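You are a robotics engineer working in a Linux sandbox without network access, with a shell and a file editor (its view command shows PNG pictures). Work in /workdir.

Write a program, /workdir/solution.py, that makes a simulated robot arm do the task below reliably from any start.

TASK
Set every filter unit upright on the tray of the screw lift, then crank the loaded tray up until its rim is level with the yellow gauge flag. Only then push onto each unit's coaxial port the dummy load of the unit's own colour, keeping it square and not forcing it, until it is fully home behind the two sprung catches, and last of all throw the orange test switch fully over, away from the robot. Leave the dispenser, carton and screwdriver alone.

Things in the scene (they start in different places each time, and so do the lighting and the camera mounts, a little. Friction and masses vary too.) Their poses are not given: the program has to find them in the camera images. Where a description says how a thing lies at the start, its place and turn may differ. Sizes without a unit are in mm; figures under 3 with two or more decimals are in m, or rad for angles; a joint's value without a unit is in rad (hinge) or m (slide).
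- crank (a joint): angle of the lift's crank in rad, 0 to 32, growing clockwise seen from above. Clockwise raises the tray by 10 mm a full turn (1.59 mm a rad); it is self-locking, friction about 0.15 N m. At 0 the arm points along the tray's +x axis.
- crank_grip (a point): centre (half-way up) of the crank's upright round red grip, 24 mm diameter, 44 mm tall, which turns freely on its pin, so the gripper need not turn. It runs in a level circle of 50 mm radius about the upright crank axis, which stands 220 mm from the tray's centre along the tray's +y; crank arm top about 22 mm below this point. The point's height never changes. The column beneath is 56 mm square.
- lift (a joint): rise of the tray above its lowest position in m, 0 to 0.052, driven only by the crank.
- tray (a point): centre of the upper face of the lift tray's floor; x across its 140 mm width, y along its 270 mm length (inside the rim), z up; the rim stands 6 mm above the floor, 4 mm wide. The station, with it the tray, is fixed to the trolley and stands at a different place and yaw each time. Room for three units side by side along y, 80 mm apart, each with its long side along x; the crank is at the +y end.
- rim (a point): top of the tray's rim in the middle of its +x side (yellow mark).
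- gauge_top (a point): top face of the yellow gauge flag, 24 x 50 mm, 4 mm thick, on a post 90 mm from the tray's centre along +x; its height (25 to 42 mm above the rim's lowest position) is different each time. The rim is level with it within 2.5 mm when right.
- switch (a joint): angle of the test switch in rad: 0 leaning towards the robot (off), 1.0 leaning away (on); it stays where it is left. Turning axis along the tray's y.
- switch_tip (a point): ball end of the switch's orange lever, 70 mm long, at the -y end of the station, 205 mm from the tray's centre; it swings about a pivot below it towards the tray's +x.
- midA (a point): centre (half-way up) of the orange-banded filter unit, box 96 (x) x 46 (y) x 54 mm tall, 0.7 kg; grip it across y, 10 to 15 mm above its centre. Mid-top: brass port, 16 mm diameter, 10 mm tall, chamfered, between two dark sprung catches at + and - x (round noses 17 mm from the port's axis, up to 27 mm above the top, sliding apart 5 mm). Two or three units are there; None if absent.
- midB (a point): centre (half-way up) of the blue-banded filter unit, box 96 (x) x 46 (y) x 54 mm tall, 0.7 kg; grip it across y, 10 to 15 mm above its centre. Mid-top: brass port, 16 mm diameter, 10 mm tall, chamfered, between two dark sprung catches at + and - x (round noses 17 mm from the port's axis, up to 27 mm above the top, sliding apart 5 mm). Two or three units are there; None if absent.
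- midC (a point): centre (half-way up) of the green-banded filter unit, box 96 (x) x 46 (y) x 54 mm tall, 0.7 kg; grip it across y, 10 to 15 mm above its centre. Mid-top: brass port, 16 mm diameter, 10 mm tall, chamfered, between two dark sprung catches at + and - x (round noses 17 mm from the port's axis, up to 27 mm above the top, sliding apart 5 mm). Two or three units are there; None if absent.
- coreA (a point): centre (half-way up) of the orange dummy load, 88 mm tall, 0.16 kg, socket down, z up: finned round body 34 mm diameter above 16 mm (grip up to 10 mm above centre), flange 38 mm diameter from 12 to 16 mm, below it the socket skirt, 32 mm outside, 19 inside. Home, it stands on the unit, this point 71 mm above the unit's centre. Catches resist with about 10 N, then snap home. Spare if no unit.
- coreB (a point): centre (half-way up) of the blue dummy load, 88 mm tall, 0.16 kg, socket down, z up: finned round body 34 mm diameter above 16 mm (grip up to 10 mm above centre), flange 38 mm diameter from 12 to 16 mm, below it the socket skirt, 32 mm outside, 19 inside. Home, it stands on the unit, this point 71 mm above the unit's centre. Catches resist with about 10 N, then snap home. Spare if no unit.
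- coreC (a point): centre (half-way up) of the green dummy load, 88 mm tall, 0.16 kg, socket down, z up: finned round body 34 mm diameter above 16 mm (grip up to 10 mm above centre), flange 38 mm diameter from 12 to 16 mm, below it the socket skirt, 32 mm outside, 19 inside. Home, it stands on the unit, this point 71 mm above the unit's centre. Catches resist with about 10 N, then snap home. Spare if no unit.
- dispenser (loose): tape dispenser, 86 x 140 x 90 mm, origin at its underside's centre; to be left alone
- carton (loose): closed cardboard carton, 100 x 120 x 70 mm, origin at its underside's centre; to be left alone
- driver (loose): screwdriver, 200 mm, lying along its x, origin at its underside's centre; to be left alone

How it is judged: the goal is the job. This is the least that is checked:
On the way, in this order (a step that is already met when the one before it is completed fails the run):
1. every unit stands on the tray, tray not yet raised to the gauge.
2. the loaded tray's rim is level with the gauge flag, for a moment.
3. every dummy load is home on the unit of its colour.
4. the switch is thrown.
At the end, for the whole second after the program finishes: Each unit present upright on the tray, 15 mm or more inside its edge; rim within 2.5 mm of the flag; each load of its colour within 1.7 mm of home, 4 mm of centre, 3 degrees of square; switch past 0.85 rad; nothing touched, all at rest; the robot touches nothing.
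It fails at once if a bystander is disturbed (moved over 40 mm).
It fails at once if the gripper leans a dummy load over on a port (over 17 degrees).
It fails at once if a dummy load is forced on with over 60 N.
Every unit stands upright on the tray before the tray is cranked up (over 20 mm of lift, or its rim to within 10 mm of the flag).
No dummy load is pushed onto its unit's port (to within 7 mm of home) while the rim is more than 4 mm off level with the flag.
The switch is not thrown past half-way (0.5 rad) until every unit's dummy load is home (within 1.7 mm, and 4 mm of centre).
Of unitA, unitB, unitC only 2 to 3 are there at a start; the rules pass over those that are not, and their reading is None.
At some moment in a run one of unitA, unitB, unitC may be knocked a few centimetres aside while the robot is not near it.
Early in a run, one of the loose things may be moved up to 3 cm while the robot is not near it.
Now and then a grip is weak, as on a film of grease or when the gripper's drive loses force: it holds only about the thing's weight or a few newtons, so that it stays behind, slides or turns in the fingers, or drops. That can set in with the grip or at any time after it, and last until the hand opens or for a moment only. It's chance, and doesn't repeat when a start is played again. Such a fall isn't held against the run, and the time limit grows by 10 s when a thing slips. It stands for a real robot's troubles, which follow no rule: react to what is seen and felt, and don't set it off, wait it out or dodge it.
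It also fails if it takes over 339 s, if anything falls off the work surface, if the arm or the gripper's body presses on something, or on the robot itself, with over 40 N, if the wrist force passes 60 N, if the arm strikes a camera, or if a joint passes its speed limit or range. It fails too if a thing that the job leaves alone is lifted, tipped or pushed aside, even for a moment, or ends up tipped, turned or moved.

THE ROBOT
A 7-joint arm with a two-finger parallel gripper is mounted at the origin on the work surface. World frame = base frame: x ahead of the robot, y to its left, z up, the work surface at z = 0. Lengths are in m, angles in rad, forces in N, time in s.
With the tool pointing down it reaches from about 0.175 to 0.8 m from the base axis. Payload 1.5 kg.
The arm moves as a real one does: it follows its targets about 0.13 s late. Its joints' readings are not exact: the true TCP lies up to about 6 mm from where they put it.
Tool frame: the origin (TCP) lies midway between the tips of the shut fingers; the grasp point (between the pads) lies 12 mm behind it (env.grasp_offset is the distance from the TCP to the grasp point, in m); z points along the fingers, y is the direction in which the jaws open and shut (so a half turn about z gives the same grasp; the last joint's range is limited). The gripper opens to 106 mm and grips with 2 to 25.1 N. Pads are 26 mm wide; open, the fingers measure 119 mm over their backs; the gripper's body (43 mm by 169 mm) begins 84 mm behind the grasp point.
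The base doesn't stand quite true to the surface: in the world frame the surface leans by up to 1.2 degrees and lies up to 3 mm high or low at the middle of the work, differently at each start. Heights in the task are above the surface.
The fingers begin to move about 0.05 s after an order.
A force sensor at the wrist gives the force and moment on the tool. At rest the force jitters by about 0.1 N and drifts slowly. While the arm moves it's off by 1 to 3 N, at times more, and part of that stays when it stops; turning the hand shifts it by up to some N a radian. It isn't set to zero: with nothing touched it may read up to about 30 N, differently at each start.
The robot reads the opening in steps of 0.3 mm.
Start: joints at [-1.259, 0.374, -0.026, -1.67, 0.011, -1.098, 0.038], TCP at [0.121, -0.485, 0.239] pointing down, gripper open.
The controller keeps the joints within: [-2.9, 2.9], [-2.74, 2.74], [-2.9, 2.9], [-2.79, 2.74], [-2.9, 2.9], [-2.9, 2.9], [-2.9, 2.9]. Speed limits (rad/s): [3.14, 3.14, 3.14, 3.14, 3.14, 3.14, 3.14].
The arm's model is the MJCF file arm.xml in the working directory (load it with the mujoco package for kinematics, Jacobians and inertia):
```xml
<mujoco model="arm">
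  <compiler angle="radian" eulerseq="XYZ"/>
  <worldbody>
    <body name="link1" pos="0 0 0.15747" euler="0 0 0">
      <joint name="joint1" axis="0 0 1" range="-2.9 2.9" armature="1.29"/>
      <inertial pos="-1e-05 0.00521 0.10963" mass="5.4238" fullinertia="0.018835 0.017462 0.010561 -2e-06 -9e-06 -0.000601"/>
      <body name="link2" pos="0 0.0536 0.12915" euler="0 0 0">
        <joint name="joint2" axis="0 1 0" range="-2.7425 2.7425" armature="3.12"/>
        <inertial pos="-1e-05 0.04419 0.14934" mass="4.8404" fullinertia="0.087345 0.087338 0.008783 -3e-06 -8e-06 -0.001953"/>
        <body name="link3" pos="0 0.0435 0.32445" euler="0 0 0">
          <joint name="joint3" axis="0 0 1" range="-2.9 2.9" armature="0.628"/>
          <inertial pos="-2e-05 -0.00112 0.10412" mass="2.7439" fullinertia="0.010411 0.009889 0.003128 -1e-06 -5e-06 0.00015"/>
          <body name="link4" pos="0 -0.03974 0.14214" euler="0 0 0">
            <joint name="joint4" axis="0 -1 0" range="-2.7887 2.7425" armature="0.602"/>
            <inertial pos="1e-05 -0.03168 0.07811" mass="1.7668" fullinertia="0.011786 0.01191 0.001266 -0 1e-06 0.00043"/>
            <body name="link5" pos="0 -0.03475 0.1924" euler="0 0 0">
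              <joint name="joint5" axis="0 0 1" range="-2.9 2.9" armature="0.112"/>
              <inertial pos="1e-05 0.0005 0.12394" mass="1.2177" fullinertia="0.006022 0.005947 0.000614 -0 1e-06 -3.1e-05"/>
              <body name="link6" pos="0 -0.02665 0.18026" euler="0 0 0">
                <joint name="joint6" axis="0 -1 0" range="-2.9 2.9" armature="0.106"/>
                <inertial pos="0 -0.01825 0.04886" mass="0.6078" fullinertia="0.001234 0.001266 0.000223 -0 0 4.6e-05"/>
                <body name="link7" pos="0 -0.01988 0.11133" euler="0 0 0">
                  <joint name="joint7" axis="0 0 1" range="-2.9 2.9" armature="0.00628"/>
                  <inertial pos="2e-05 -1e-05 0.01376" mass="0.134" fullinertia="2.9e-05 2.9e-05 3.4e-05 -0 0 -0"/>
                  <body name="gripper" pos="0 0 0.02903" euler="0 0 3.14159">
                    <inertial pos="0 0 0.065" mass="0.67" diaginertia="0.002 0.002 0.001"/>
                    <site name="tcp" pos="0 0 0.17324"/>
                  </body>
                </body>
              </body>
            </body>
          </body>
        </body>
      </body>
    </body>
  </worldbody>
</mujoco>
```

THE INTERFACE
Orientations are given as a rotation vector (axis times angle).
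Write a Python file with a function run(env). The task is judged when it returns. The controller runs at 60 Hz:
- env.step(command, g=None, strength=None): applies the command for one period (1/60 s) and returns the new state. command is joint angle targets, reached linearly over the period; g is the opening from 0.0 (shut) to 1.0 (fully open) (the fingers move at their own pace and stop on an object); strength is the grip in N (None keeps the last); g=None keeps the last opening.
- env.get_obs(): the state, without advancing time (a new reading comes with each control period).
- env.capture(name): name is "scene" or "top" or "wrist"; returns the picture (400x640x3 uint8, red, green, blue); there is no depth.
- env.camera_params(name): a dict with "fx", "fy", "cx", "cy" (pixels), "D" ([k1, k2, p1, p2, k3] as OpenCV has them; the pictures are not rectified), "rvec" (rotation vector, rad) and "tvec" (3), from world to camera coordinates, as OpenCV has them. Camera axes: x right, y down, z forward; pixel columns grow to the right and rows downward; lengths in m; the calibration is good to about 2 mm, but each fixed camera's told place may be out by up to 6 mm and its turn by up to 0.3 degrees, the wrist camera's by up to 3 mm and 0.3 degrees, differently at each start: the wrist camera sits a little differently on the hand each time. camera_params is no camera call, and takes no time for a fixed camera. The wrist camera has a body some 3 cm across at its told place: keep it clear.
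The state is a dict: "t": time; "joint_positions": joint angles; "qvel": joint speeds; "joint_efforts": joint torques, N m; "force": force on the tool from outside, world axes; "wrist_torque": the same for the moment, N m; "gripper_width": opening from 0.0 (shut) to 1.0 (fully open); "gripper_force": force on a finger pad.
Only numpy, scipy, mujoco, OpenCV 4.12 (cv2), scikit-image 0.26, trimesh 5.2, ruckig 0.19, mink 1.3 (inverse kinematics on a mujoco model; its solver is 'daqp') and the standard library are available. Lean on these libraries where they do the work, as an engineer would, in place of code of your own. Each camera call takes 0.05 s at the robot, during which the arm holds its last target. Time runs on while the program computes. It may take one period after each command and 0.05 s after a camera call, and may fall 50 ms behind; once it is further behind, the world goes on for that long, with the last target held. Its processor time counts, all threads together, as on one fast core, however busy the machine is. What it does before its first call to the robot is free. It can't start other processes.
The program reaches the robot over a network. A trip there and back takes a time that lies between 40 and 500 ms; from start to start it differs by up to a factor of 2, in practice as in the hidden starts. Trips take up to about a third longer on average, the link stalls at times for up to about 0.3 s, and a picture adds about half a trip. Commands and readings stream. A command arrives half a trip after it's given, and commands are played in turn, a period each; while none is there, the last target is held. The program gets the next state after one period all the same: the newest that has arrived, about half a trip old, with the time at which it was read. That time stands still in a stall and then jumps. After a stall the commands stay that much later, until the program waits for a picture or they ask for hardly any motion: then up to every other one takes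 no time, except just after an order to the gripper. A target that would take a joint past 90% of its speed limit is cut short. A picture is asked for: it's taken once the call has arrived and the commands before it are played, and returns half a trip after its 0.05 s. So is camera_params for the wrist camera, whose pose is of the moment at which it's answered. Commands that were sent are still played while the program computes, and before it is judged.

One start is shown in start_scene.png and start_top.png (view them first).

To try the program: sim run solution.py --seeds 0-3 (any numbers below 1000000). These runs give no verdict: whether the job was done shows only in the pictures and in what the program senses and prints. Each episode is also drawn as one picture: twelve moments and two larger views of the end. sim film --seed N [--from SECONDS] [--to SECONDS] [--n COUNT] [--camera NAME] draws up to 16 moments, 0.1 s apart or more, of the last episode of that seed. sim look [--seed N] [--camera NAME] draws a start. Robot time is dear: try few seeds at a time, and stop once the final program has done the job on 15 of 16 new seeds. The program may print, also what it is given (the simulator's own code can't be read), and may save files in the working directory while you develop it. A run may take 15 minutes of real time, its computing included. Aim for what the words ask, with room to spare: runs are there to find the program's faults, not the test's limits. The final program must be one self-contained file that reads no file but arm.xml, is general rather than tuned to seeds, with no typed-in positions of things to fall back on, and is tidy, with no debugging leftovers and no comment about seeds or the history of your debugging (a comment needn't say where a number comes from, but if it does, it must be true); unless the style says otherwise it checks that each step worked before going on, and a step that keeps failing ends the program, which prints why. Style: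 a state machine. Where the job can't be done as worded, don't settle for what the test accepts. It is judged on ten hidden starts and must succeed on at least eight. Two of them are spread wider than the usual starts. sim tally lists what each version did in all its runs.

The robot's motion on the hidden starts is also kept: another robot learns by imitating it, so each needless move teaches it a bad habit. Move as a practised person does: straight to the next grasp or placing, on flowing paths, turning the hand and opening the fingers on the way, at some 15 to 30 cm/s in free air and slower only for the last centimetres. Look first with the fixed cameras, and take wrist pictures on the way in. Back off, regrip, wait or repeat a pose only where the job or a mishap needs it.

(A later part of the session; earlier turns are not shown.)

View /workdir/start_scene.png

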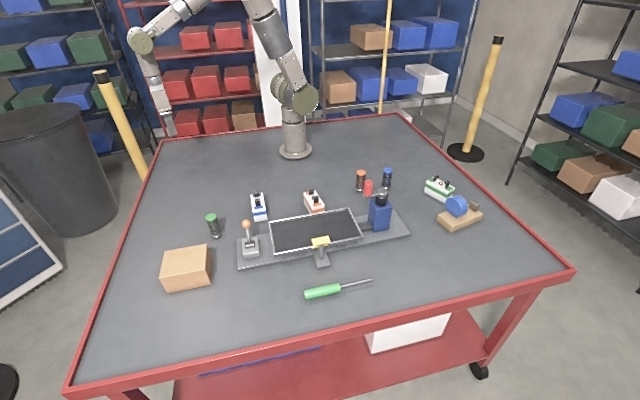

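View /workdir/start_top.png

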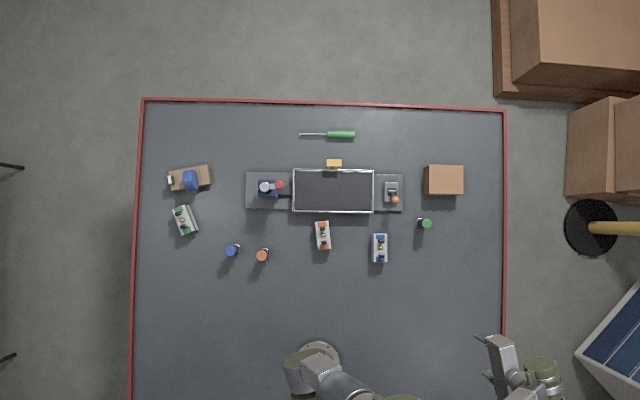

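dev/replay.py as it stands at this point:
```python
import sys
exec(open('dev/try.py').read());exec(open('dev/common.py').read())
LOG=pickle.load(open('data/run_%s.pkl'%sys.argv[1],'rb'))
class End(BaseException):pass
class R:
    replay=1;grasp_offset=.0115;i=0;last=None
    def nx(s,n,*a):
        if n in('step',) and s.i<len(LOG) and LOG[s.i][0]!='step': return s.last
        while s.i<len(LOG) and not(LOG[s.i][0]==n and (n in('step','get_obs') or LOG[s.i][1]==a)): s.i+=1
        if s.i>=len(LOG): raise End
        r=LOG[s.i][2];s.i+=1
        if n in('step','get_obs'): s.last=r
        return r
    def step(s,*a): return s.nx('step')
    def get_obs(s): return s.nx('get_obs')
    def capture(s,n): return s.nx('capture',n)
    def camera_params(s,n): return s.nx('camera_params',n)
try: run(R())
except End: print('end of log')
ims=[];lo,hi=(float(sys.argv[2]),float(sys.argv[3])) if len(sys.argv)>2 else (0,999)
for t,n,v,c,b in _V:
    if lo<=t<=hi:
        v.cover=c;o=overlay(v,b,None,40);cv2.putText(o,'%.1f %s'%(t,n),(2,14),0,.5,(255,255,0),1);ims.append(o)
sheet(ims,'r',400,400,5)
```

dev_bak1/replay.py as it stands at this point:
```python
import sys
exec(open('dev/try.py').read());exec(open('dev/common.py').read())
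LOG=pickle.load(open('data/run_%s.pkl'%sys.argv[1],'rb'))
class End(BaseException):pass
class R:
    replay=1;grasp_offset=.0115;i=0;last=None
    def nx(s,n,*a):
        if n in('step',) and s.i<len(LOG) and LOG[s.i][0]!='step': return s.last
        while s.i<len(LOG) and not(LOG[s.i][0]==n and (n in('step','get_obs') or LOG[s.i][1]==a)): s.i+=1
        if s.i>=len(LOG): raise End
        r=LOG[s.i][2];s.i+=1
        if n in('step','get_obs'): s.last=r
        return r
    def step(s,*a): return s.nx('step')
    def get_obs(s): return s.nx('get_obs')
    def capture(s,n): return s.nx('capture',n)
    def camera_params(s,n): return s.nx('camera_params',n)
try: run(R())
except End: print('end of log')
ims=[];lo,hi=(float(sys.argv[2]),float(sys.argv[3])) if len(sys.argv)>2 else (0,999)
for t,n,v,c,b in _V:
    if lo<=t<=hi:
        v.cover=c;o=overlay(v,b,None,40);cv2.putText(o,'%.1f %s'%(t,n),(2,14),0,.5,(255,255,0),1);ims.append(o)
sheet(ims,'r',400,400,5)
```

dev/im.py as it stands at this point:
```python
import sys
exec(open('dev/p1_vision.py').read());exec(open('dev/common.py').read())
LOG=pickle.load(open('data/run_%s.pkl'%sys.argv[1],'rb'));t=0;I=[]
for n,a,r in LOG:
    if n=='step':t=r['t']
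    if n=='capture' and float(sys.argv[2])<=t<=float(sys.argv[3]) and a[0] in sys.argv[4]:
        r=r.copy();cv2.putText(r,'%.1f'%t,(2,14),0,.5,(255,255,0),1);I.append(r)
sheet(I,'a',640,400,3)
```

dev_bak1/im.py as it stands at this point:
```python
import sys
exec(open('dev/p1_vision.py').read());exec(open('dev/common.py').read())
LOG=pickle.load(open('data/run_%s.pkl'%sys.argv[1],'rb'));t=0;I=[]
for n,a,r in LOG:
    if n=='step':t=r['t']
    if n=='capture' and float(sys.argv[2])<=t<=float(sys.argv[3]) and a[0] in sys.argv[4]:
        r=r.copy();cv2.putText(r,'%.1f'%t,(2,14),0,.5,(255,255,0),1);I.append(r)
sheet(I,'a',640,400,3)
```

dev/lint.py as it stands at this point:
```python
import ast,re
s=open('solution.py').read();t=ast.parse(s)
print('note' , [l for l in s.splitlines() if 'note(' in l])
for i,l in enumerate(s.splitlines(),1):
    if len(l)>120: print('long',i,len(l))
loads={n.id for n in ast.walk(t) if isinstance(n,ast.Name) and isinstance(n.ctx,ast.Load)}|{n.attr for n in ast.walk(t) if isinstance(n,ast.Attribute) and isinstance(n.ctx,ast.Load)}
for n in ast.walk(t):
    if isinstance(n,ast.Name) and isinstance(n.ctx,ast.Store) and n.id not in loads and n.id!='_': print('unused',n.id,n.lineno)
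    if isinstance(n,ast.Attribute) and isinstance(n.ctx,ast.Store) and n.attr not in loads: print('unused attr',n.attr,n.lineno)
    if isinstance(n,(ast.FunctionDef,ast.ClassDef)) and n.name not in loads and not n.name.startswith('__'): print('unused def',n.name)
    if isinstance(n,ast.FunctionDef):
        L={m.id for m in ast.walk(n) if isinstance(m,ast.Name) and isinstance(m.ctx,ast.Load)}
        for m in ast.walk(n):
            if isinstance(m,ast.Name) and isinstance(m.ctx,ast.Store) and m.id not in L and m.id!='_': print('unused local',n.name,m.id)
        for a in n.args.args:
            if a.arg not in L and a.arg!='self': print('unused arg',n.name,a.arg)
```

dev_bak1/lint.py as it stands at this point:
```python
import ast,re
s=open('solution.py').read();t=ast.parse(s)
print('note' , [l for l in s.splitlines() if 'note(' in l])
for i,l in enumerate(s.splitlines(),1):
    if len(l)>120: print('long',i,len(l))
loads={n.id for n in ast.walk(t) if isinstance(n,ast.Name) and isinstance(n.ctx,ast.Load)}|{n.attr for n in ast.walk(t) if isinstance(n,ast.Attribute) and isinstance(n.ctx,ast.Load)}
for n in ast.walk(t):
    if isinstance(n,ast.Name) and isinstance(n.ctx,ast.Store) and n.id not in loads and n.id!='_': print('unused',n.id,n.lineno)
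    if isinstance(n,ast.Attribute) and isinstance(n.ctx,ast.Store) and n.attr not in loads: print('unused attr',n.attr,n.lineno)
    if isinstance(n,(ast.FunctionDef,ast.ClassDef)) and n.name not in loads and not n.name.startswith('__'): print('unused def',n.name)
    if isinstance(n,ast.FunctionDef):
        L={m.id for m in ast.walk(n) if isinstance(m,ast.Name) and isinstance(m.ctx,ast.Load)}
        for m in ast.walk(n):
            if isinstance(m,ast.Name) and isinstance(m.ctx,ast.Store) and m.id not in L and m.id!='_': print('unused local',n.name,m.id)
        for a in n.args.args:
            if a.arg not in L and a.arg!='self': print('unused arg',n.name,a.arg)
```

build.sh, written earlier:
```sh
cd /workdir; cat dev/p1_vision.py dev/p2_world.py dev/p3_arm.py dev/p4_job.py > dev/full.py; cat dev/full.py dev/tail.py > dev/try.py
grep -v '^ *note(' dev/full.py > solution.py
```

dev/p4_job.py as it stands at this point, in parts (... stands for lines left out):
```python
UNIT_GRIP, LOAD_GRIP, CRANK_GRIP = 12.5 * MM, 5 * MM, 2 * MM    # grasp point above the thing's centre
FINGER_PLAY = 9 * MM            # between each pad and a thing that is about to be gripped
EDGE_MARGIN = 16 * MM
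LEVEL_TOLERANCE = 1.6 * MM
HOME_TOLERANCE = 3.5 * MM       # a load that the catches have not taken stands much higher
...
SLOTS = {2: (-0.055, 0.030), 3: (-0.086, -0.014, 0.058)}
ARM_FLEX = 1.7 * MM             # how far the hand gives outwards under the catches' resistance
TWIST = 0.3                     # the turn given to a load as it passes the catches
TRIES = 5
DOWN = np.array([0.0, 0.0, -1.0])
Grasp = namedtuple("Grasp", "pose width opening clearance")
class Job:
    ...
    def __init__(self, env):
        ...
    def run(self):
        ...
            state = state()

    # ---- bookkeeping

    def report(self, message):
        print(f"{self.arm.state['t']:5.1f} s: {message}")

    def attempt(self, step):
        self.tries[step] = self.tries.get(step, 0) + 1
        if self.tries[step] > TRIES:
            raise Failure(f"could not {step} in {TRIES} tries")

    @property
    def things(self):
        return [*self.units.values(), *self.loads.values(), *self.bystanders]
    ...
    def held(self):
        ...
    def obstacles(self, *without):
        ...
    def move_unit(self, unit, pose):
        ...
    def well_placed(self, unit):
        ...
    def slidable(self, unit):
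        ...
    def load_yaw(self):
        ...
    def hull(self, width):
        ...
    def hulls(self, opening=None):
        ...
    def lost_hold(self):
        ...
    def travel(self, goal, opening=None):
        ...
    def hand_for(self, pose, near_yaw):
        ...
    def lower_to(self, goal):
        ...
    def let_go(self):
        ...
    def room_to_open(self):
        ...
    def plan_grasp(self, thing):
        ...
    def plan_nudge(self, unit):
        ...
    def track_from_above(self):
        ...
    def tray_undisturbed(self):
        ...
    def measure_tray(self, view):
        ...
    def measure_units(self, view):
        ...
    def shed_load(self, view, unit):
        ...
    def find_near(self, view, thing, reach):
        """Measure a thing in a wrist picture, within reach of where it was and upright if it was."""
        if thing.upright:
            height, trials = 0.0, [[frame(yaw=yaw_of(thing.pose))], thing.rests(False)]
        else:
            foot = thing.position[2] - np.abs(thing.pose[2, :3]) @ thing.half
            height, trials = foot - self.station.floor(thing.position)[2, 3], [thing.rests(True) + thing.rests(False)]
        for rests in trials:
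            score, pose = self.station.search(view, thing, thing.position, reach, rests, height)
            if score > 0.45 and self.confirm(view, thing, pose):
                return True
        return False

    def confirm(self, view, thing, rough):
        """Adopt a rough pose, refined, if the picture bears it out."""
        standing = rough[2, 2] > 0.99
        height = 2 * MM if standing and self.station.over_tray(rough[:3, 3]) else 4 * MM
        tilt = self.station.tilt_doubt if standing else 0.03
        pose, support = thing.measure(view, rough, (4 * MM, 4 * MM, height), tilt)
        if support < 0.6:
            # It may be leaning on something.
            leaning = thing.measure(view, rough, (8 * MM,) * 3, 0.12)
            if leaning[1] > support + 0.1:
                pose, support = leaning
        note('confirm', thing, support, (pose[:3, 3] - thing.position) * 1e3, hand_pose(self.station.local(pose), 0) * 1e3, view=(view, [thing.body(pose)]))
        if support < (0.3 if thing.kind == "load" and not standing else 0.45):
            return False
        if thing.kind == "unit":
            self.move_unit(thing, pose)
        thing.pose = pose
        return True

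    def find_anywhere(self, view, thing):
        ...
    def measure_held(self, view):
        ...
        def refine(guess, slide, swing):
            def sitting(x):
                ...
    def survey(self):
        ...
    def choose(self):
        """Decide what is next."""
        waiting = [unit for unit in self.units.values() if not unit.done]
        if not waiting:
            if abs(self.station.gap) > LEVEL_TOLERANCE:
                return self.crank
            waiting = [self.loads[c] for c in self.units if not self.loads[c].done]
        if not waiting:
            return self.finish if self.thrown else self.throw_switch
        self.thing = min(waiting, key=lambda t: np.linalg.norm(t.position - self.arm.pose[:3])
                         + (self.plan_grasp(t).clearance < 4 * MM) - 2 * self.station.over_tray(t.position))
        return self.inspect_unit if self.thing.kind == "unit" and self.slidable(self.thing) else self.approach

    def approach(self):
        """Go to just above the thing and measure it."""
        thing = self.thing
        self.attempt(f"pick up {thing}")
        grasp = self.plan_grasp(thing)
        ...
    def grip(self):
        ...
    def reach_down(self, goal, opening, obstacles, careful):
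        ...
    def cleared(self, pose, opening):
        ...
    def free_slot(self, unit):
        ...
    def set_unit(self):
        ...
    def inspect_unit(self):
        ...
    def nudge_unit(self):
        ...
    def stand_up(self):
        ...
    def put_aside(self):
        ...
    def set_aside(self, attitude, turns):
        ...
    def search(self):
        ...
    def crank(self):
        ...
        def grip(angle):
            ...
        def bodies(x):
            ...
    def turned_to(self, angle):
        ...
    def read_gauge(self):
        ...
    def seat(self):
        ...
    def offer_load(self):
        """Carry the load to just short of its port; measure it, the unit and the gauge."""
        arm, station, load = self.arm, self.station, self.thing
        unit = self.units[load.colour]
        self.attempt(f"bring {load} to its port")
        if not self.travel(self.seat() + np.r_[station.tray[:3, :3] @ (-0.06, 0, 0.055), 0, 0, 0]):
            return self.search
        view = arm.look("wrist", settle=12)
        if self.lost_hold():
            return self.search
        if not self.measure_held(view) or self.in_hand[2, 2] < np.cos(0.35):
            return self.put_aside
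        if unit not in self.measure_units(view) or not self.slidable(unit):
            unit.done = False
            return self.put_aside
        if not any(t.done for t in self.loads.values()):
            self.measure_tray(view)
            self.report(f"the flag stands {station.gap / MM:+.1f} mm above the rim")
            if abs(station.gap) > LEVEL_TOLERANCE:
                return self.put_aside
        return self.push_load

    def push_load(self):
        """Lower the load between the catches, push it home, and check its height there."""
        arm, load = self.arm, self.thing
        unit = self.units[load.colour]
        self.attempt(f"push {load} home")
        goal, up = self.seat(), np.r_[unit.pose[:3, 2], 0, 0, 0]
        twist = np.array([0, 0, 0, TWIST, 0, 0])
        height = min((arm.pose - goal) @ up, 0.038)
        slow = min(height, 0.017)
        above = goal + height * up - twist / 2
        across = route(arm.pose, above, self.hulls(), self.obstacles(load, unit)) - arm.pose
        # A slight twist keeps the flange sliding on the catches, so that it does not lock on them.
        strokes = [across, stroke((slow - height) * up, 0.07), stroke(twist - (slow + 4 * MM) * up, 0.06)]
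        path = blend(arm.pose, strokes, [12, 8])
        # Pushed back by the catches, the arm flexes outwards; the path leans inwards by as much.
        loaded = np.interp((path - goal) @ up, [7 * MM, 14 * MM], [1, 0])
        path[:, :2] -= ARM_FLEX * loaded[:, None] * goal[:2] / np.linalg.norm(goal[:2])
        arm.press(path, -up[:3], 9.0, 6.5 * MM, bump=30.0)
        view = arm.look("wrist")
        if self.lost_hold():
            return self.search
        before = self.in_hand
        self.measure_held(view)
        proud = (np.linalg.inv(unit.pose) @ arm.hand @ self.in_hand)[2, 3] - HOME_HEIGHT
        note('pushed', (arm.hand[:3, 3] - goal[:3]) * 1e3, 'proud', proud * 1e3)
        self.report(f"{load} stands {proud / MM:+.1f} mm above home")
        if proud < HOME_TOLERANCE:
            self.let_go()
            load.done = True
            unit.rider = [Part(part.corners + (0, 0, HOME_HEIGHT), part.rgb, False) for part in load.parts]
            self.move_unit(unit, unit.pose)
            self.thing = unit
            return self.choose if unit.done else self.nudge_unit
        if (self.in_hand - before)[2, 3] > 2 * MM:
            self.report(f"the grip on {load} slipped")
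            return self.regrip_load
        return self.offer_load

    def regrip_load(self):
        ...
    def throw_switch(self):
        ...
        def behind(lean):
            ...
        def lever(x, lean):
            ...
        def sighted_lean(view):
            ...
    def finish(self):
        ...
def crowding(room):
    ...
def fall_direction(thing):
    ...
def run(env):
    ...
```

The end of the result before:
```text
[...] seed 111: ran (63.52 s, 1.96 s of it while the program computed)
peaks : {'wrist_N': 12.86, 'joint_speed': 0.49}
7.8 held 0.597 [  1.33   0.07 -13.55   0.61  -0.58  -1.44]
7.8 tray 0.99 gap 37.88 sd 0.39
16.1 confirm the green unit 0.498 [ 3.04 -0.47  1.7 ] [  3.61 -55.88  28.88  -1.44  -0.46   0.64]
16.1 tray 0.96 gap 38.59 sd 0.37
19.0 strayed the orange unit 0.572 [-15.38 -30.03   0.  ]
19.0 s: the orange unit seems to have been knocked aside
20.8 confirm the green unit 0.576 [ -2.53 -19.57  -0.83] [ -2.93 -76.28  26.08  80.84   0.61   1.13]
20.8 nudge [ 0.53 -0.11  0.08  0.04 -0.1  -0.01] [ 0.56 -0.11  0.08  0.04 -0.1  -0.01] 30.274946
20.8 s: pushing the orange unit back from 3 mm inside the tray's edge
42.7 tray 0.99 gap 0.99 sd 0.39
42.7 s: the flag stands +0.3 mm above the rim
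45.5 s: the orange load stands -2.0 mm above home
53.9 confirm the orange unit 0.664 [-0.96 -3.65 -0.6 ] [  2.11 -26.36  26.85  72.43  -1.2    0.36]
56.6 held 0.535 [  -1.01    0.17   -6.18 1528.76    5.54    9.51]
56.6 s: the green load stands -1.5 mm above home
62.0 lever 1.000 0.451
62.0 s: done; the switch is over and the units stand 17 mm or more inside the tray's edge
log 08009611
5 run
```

```bash
cd /workdir && python dev/replay.py 12991487 59 72 | sed -n '/ 53.0/,/71.5 s/p' | cut -c1-190; python dev/im.py 12991487 56 72 wrist,scene
```

View /workdir/pics/a.png

```text
 53.0 held 0.651 [  -1.45   -0.47   -6.67 1608.86    3.14   14.48]
 53.0 pushed [-0.78 -0.19 -1.5 ] proud -2.413
 53.0 s: the blue load stands -2.4 mm above home
 56.0 confirm the orange load 0.953 [-2.34 -0.43 -1.8 ] [-120.67 -398.72  -35.73   38.63    1.78   -0.16]
 56.0 grasp [ 0.49 -0.43  0.05 -1.61  0.    0.02] 0.062684186
 56.8 scene the orange unit 0.664 [-0.03  1.02  0.  ] [-8.47  6.17 -0.  ]
 56.8 scene the blue unit 0.607 [ 3.74 27.93  0.  ] [-8.47  6.17 -0.  ]
 56.8 strayed the blue unit 0.607 [ 3.74 27.93  0.  ]
 56.8 s: the blue unit seems to have been knocked aside
 56.8 scene the green unit 0.772 [-2.01 -2.09  0.  ] [-8.47  6.17 -0.  ]
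 57.2 width 33.486 24.995
 60.2 held 0.638 [  -1.94   -0.38   -6.55 1609.78    3.85    6.74]
 60.2 confirm the blue unit 0.586 [ 1.18 -4.24  4.93] [  6.53  10.77  32.75  -7.32 -33.14 -13.87]
 60.2 s: putting the orange load aside
 62.9 press 4.746 5.056
 62.9 lowered 0.000 [0.33 0.08 0.01]
 65.1 confirm the orange unit 0.902 [2.78 0.56 1.28] [   3.45   58.87   28.19 3139.18   -0.02    0.2 ]
 65.1 confirm the blue unit 0.969 [ 0.57  0.34 -4.05] [  6.99  11.11  28.69  -6.64   5.45 -14.74]
 66.2 shed the blue unit 0.492 0.521
 66.2 confirm the orange unit 0.994 [-1.59 -0.47 -0.88] [   1.86   58.33   27.34 3139.85   -0.18    0.35]
 66.2 confirm the blue unit 0.642 [-1.39 -0.12 -0.86] [ 5.59 10.93 27.87 -1.97  0.15 -0.01]
 66.2 confirm the green unit 0.736 [-0.59 -0.48  1.17] [  1.93 -84.9   27.04   0.88   0.05   0.11]
 68.2 confirm the orange load 0.954 [-1.41 -0.77 -0.94] [-199.35   51.53  -35.29   37.83    0.42    0.52]
 68.2 grasp [ 0.43  0.02  0.05 -1.61  0.01  0.02] 0.06872058
 69.0 scene the orange unit 0.661 [-0.81  0.77  0.  ] [-8.52  6.27 -0.  ]
 69.0 scene the blue unit 0.615 [0.02 2.78 0.  ] [-8.52  6.27 -0.  ]
 69.0 scene the green unit 0.775 [ 0.21 -1.7  -0.  ] [-8.52  6.27 -0.  ]
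 69.4 width 33.486 24.999
 71.5 held 0.712 [  -0.19   -0.5    -4.7  1608.07    0.35    5.2 ]
 71.5 confirm the blue unit 0.646 [1.28 0.62 1.18] [ 6.87 11.61 29.01 -5.49 -0.61 -2.73]
 71.5 s: putting the orange load aside
 79.5 confirm the orange load 0.954 [-1.35 -0.37 -1.02] [-198.09   53.04  -35.79   37.06   -0.05    0.46]
 79.5 grasp [ 0.43  0.03  0.05 -1.61  0.01  0.02] 0.067472816
 80.4 scene the orange unit 0.662 [-0.75  0.67  0.  ] [-8.58  6.42 -0.  ]
 80.4 scene the blue unit 0.621 [-0.27  3.    0.  ] [-8.58  6.42 -0.  ]
 80.4 scene the green unit 0.775 [ 0.2  -1.83  0.  ] [-8.58  6.42 -0.  ]
 80.7 width 33.486 24.997
 82.8 held 0.640 [   0.26   -0.56   -4.29 1607.23    1.43    5.55]
 82.8 confirm the blue unit 0.694 [0.82 0.85 0.56] [ 6.37 11.33 28.34 -6.1  -0.55 -2.74]
 82.8 s: putting the orange load aside
 85.4 press 3.723 4.610
 85.4 lowered 0.000 [ 0.31 -0.11 -0.54]
 87.6 confirm the orange unit 0.909 [1.22 0.39 0.68] [   3.06   58.75   27.92 3140.97    0.08    0.05]
 87.6 confirm the blue unit 0.974 [0.34 0.06 0.01] [ 6.71 11.4  28.34 -5.83  1.01  2.72]
 88.7 shed the blue unit 0.496 0.522
 88.7 confirm the orange unit 0.994 [-1.21 -0.35 -0.65] [   1.85   58.35   27.31 3139.56   -0.07    0.39]
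 88.7 confirm the blue unit 0.969 [-1.18 -0.9  -0.47] [ 5.55 10.45 27.9  -1.35 -0.11  0.23]
 88.7 confirm the green unit 0.722 [ 0.02  0.06 -0.01] [  1.97 -84.89  27.02   1.16   0.12   0.14]
 90.6 confirm the orange load 0.980 [-0.99 -1.04 -0.11] [-197.68   52.33  -35.03   35.78    0.84    0.67]
 90.6 grasp [ 0.43  0.03  0.05 -1.61  0.01  0.02] 0.06700364
 91.5 scene the orange unit 0.662 [-0.78  0.64 -0.  ] [-8.58  6.38 -0.  ]
 91.5 scene the blue unit 0.623 [-0.12  3.01  0.  ] [-8.58  6.38 -0.  ]
 91.5 scene the green unit 0.775 [ 0.16 -1.82 -0.  ] [-8.58  6.38 -0.  ]
 91.8 width 33.486 24.999
 93.8 held 0.635 [  -0.32   -0.41   -4.93 1606.05   -1.18    6.53]
 93.8 confirm the blue unit 0.634 [0.7  0.69 0.76] [ 6.24 11.17 28.64 -4.81 -0.55 -2.72]
 93.8 s: putting the orange load aside
 96.5 press 5.113 4.767
 96.5 lowered 0.000 [ 0.28 -0.06 -0.37]
 98.7 confirm the orange unit 0.905 [1.24 0.33 0.71] [   3.09   58.72   27.99 3141.27    0.11    0.01]
 98.7 confirm the blue unit 0.974 [ 0.55  0.22 -0.23] [ 6.78 11.4  28.4  -6.5   1.04  2.7 ]
 99.8 shed the blue unit 0.492 0.523
 99.8 confirm the orange unit 1.000 [-1.24 -0.37 -0.76] [   1.85   58.3    27.26 3139.2    -0.06    0.43]
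 99.8 confirm the blue unit 0.932 [-1.21 -0.91 -0.55] [ 5.6  10.44 27.88 -1.96 -0.09  0.22]
 99.8 confirm the green unit 0.722 [-0.01 -0.06 -0.08] [  1.97 -84.95  26.94   1.17   0.1    0.17]
101.7 confirm the orange load 0.954 [-1.3  -0.95 -0.54] [-198.02   52.47  -35.27   34.6     0.26    0.7 ]
101.7 grasp [ 0.43  0.03  0.05 -1.61  0.01  0.02] 0.06739347
102.6 scene the orange unit 0.662 [-0.74  0.69  0.  ] [-8.54  6.41 -0.  ]
102.6 scene the blue unit 0.621 [-0.15  2.97  0.  ] [-8.54  6.41 -0.  ]
102.6 scene the green unit 0.775 [ 0.04 -1.82 -0.  ] [-8.54  6.41 -0.  ]
102.9 width 33.486 25.000
105.0 held 0.675 [  -0.19   -0.5    -4.73 1604.81    1.48    4.73]
105.0 confirm the blue unit 0.709 [0.54 0.67 1.07] [ 6.13 11.14 28.94 -4.96 -0.53 -2.73]
105.0 s: putting the orange load aside
107.6 press 3.648 4.746
107.6 lowered 0.000 [ 0.29 -0.04 -0.42]
109.8 confirm the orange unit 0.910 [1.24 0.4  0.8 ] [   3.09   58.75   28.02 3140.73    0.08    0.05]
109.8 confirm the blue unit 0.974 [ 0.65  0.25 -0.55] [ 6.77 11.41 28.38 -5.95  0.99  2.73]
110.9 shed the blue unit 0.494 0.523
110.9 confirm the orange unit 0.994 [-1.24 -0.41 -0.75] [   1.86   58.29   27.31 3139.64   -0.06    0.4 ]
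110.9 confirm the blue unit 0.963 [-1.21 -0.93 -0.5 ] [ 5.58 10.44 27.91 -1.15 -0.07  0.23]
110.9 confirm the green unit 0.732 [-0.02  0.02  0.14] [  1.95 -84.93  27.08   1.36   0.13   0.17]
Stopped: could not pick up the orange load in 5 tries.
```

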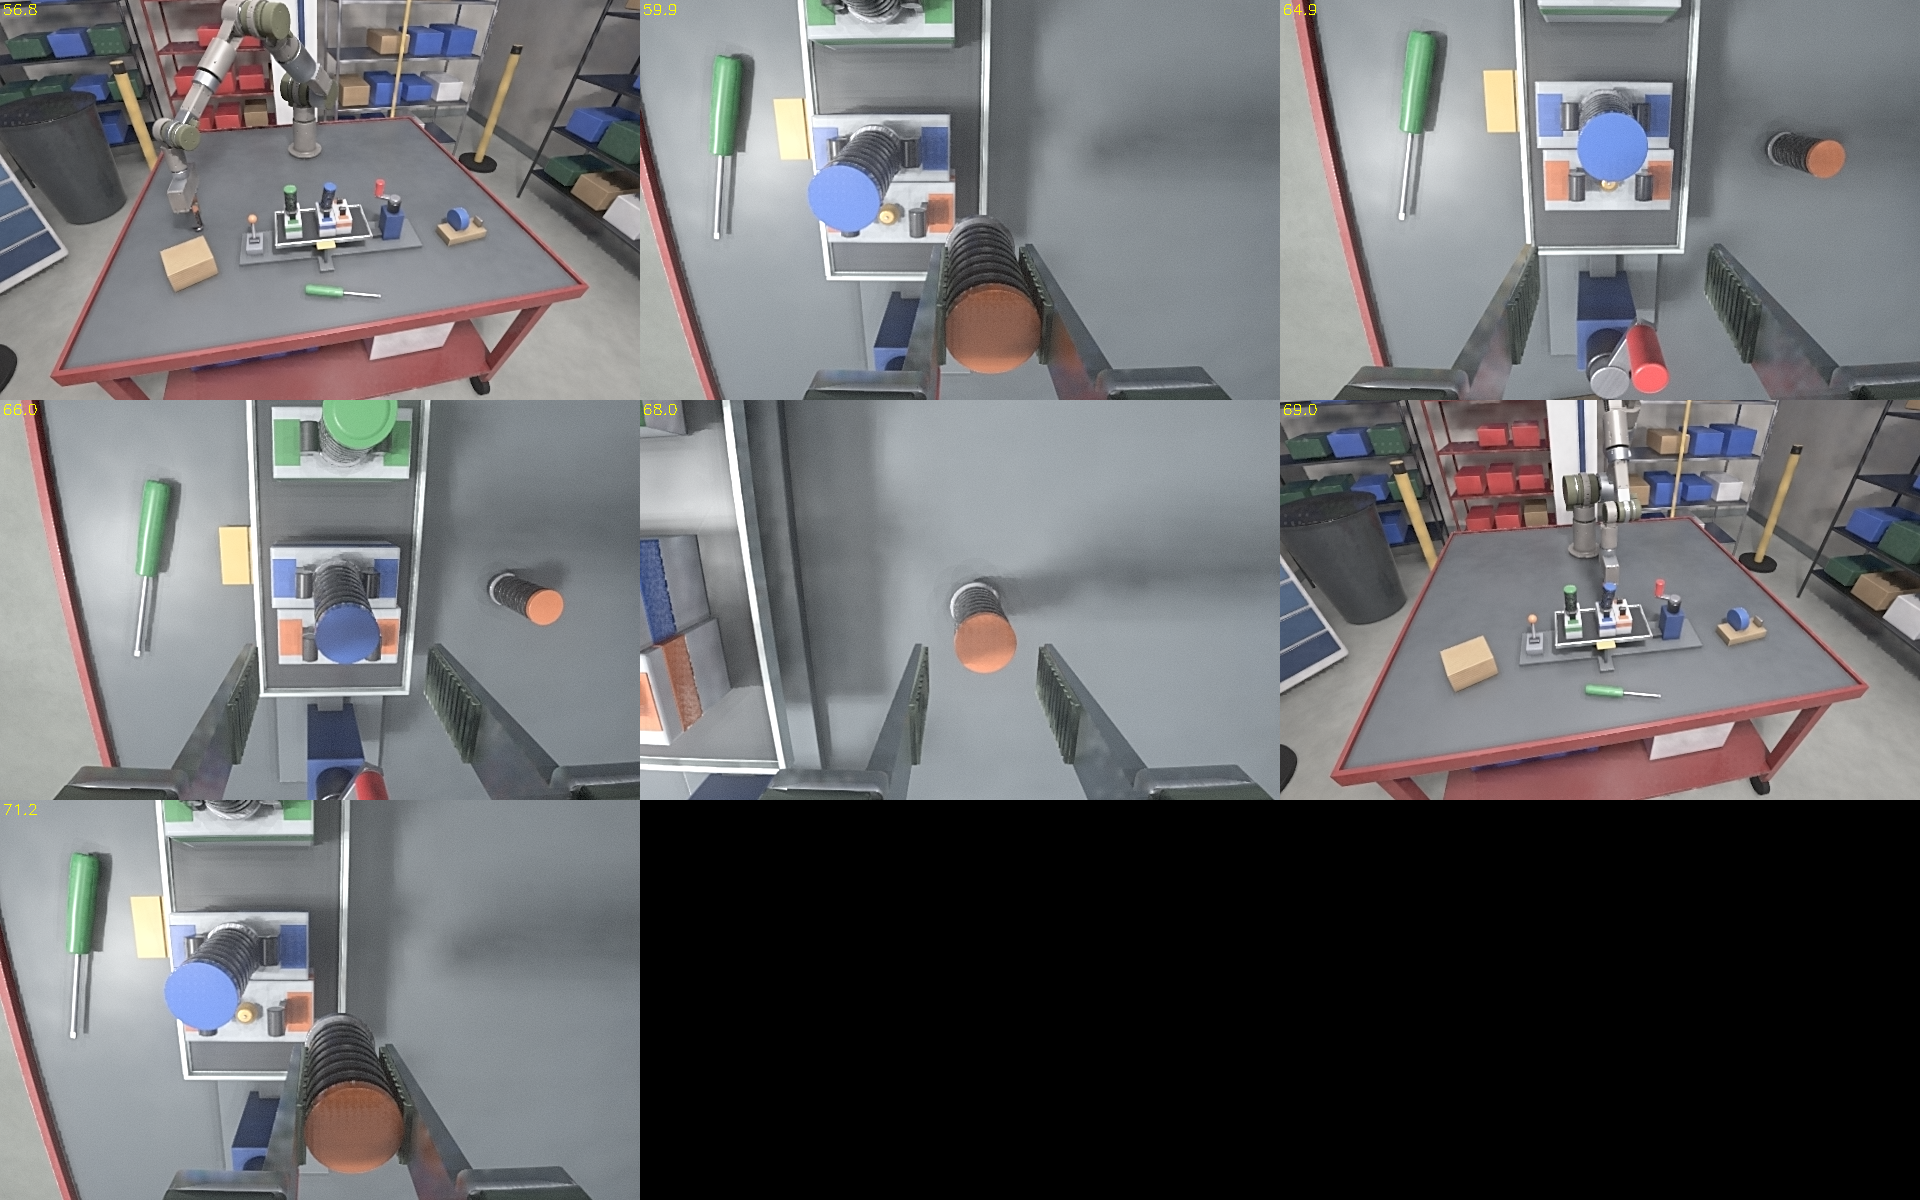

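```bash
cd /workdir && cat > dev/e23.py <<'EOF'
exec(open('dev/ed.py').read())
sub('p4_job.py',
("""    def attempt(self, step):
""",'''    def attempt(self, step):
        """Count a try at a step. Returns how many there have been before."""
'''),
("""            raise Failure(f"could not {step} in {TRIES} tries")
""","""            raise Failure(f"could not {step} in {TRIES} tries")
        return self.tries[step] - 1
"""),
("""        for rests in trials:
            score, pose = self.station.search(view, thing, thing.position, reach, rests, height)
            if score > 0.45 and self.confirm(view, thing, pose):
                return True
        return False
""","""        for rests in trials:
            score, pose = self.station.search(view, thing, thing.position, reach, rests, height)
            if score > 0.25 and self.confirm(view, thing, pose, strict=score < 0.45):
                return True
        return self.confirm(view, thing, thing.pose, strict=True)
"""),
('''    def confirm(self, view, thing, rough):
        """Adopt a rough pose, refined, if the picture bears it out."""''','''    def confirm(self, view, thing, rough, strict=False):
        """Adopt a rough pose, refined, if the picture bears it out; a mere guess has to be `strict`ly borne out."""'''.replace("a mere guess has to be `strict`ly borne out","`strict` is for a mere guess")),
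("""if support < (0.3 if thing.kind""","""if support < (0.65 if strict else 0.3 if thing.kind"""),
("""            waiting = [self.loads[c] for c in self.units if not self.loads[c].done]
        if not waiting:
            return self.finish if self.thrown else self.throw_switch
        self.thing = min(waiting, key=lambda t: np.linalg.norm(t.position - self.arm.pose[:3])
                         + (self.plan_grasp(t).clearance < 4 * MM) - 2 * self.station.over_tray(t.position))
""","""            waiting = [self.loads[c] for c in self.units if not self.loads[c].done]
        if not waiting:
            return self.finish if self.thrown else self.throw_switch

        def delay(thing):
            \"\"\"Units go nearest first; loads from the crank's end, so that they hide no port from the camera.\"\"\"
            order = (np.linalg.norm(thing.position - self.arm.pose[:3]) if thing.kind == "unit"
                     else -self.station.local(self.units[thing.colour].pose)[1, 3])
            return order + (self.plan_grasp(thing).clearance < 4 * MM) - 2 * self.station.over_tray(thing.position)

        self.thing = min(waiting, key=delay)
"""),
("""        self.attempt(f"bring {load} to its port")
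        if not self.travel(self.seat() + np.r_[station.tray[:3, :3] @ (-0.06, 0, 0.055), 0, 0, 0]):
""","""        second_look = self.attempt(f"bring {load} to its port") % 2
        short = (-0.09, -0.03, 0.075) if second_look else (-0.06, 0, 0.055)
        if not self.travel(self.seat() + np.r_[station.tray[:3, :3] @ short, 0, 0, 0]):
"""),
("""        if unit not in self.measure_units(view) or not self.slidable(unit):
""","""        if unit not in self.measure_units(view) or not self.slidable(unit):
            if not second_look:
                return self.offer_load
"""),
("(slow + 4 * MM) * up","(slow + 5 * MM) * up"),("9.0, 6.5 * MM, bump","9.0, 7.5 * MM, bump"))
EOF
python dev/e23.py; sh dev/build.sh; python dev/lint.py; python - <<'EOF'
import pickle,numpy as np
L=pickle.load(open('/workdir/data/run_12991487.pkl','rb'))
S=[r for n,a,r in L if n=='step'];t=np.array([r['t'] for r in S]);F=np.array([r['force'] for r in S]);d=np.linalg.norm(F-F[0],axis=1)
for i in np.argsort(-d)[:200:25]: print(t[i].round(1),(F[i]-F[0]).round(1))
EOF
sed 's/else -self.station.local(self.units\[thing.colour\].pose)\[1, 3\])/else np.linalg.norm(thing.position - self.arm.pose[:3]))/' -i dev/try.py; python dev/replay.py 12991487 59 61 | sed -n '/ 60.2/p' | cut -c1-150; sh dev/build.sh
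```

```text
note []
unused attr target_position 664
unused attr max_velocity 665
unused attr max_acceleration 665
unused attr max_jerk 665
32.6 [-13.5  -3.7   7.7]
30.8 [-9.7 -2.9  8. ]
31.2 [-5.9  3.  10.1]
29.4 [-6.3  1.9  9.3]
33.0 [-7.   1.6  8.4]
29.3 [-7.5  0.8  7.5]
31.3 [-4.5  3.8  8.2]
13.2 [-1.7 -1.5 -9.1]
 60.2 held 0.638 [  -1.94   -0.38   -6.55 1609.78    3.85    6.74]
 60.2 confirm the orange unit 0.855 [-0.1   0.45 -0.09] [   2.18   59.08   27.1  3139.85    0.15    2.68]
 60.2 confirm the blue unit 0.596 [ 1.04 -4.54  4.66] [  6.75  10.85  32.47  -7.86 -41.35 -11.84]
 60.2 confirm the green unit 0.811 [-0.25  0.26  1.65] [  2.25 -84.15  27.52  -0.66   0.02  -0.09]
```

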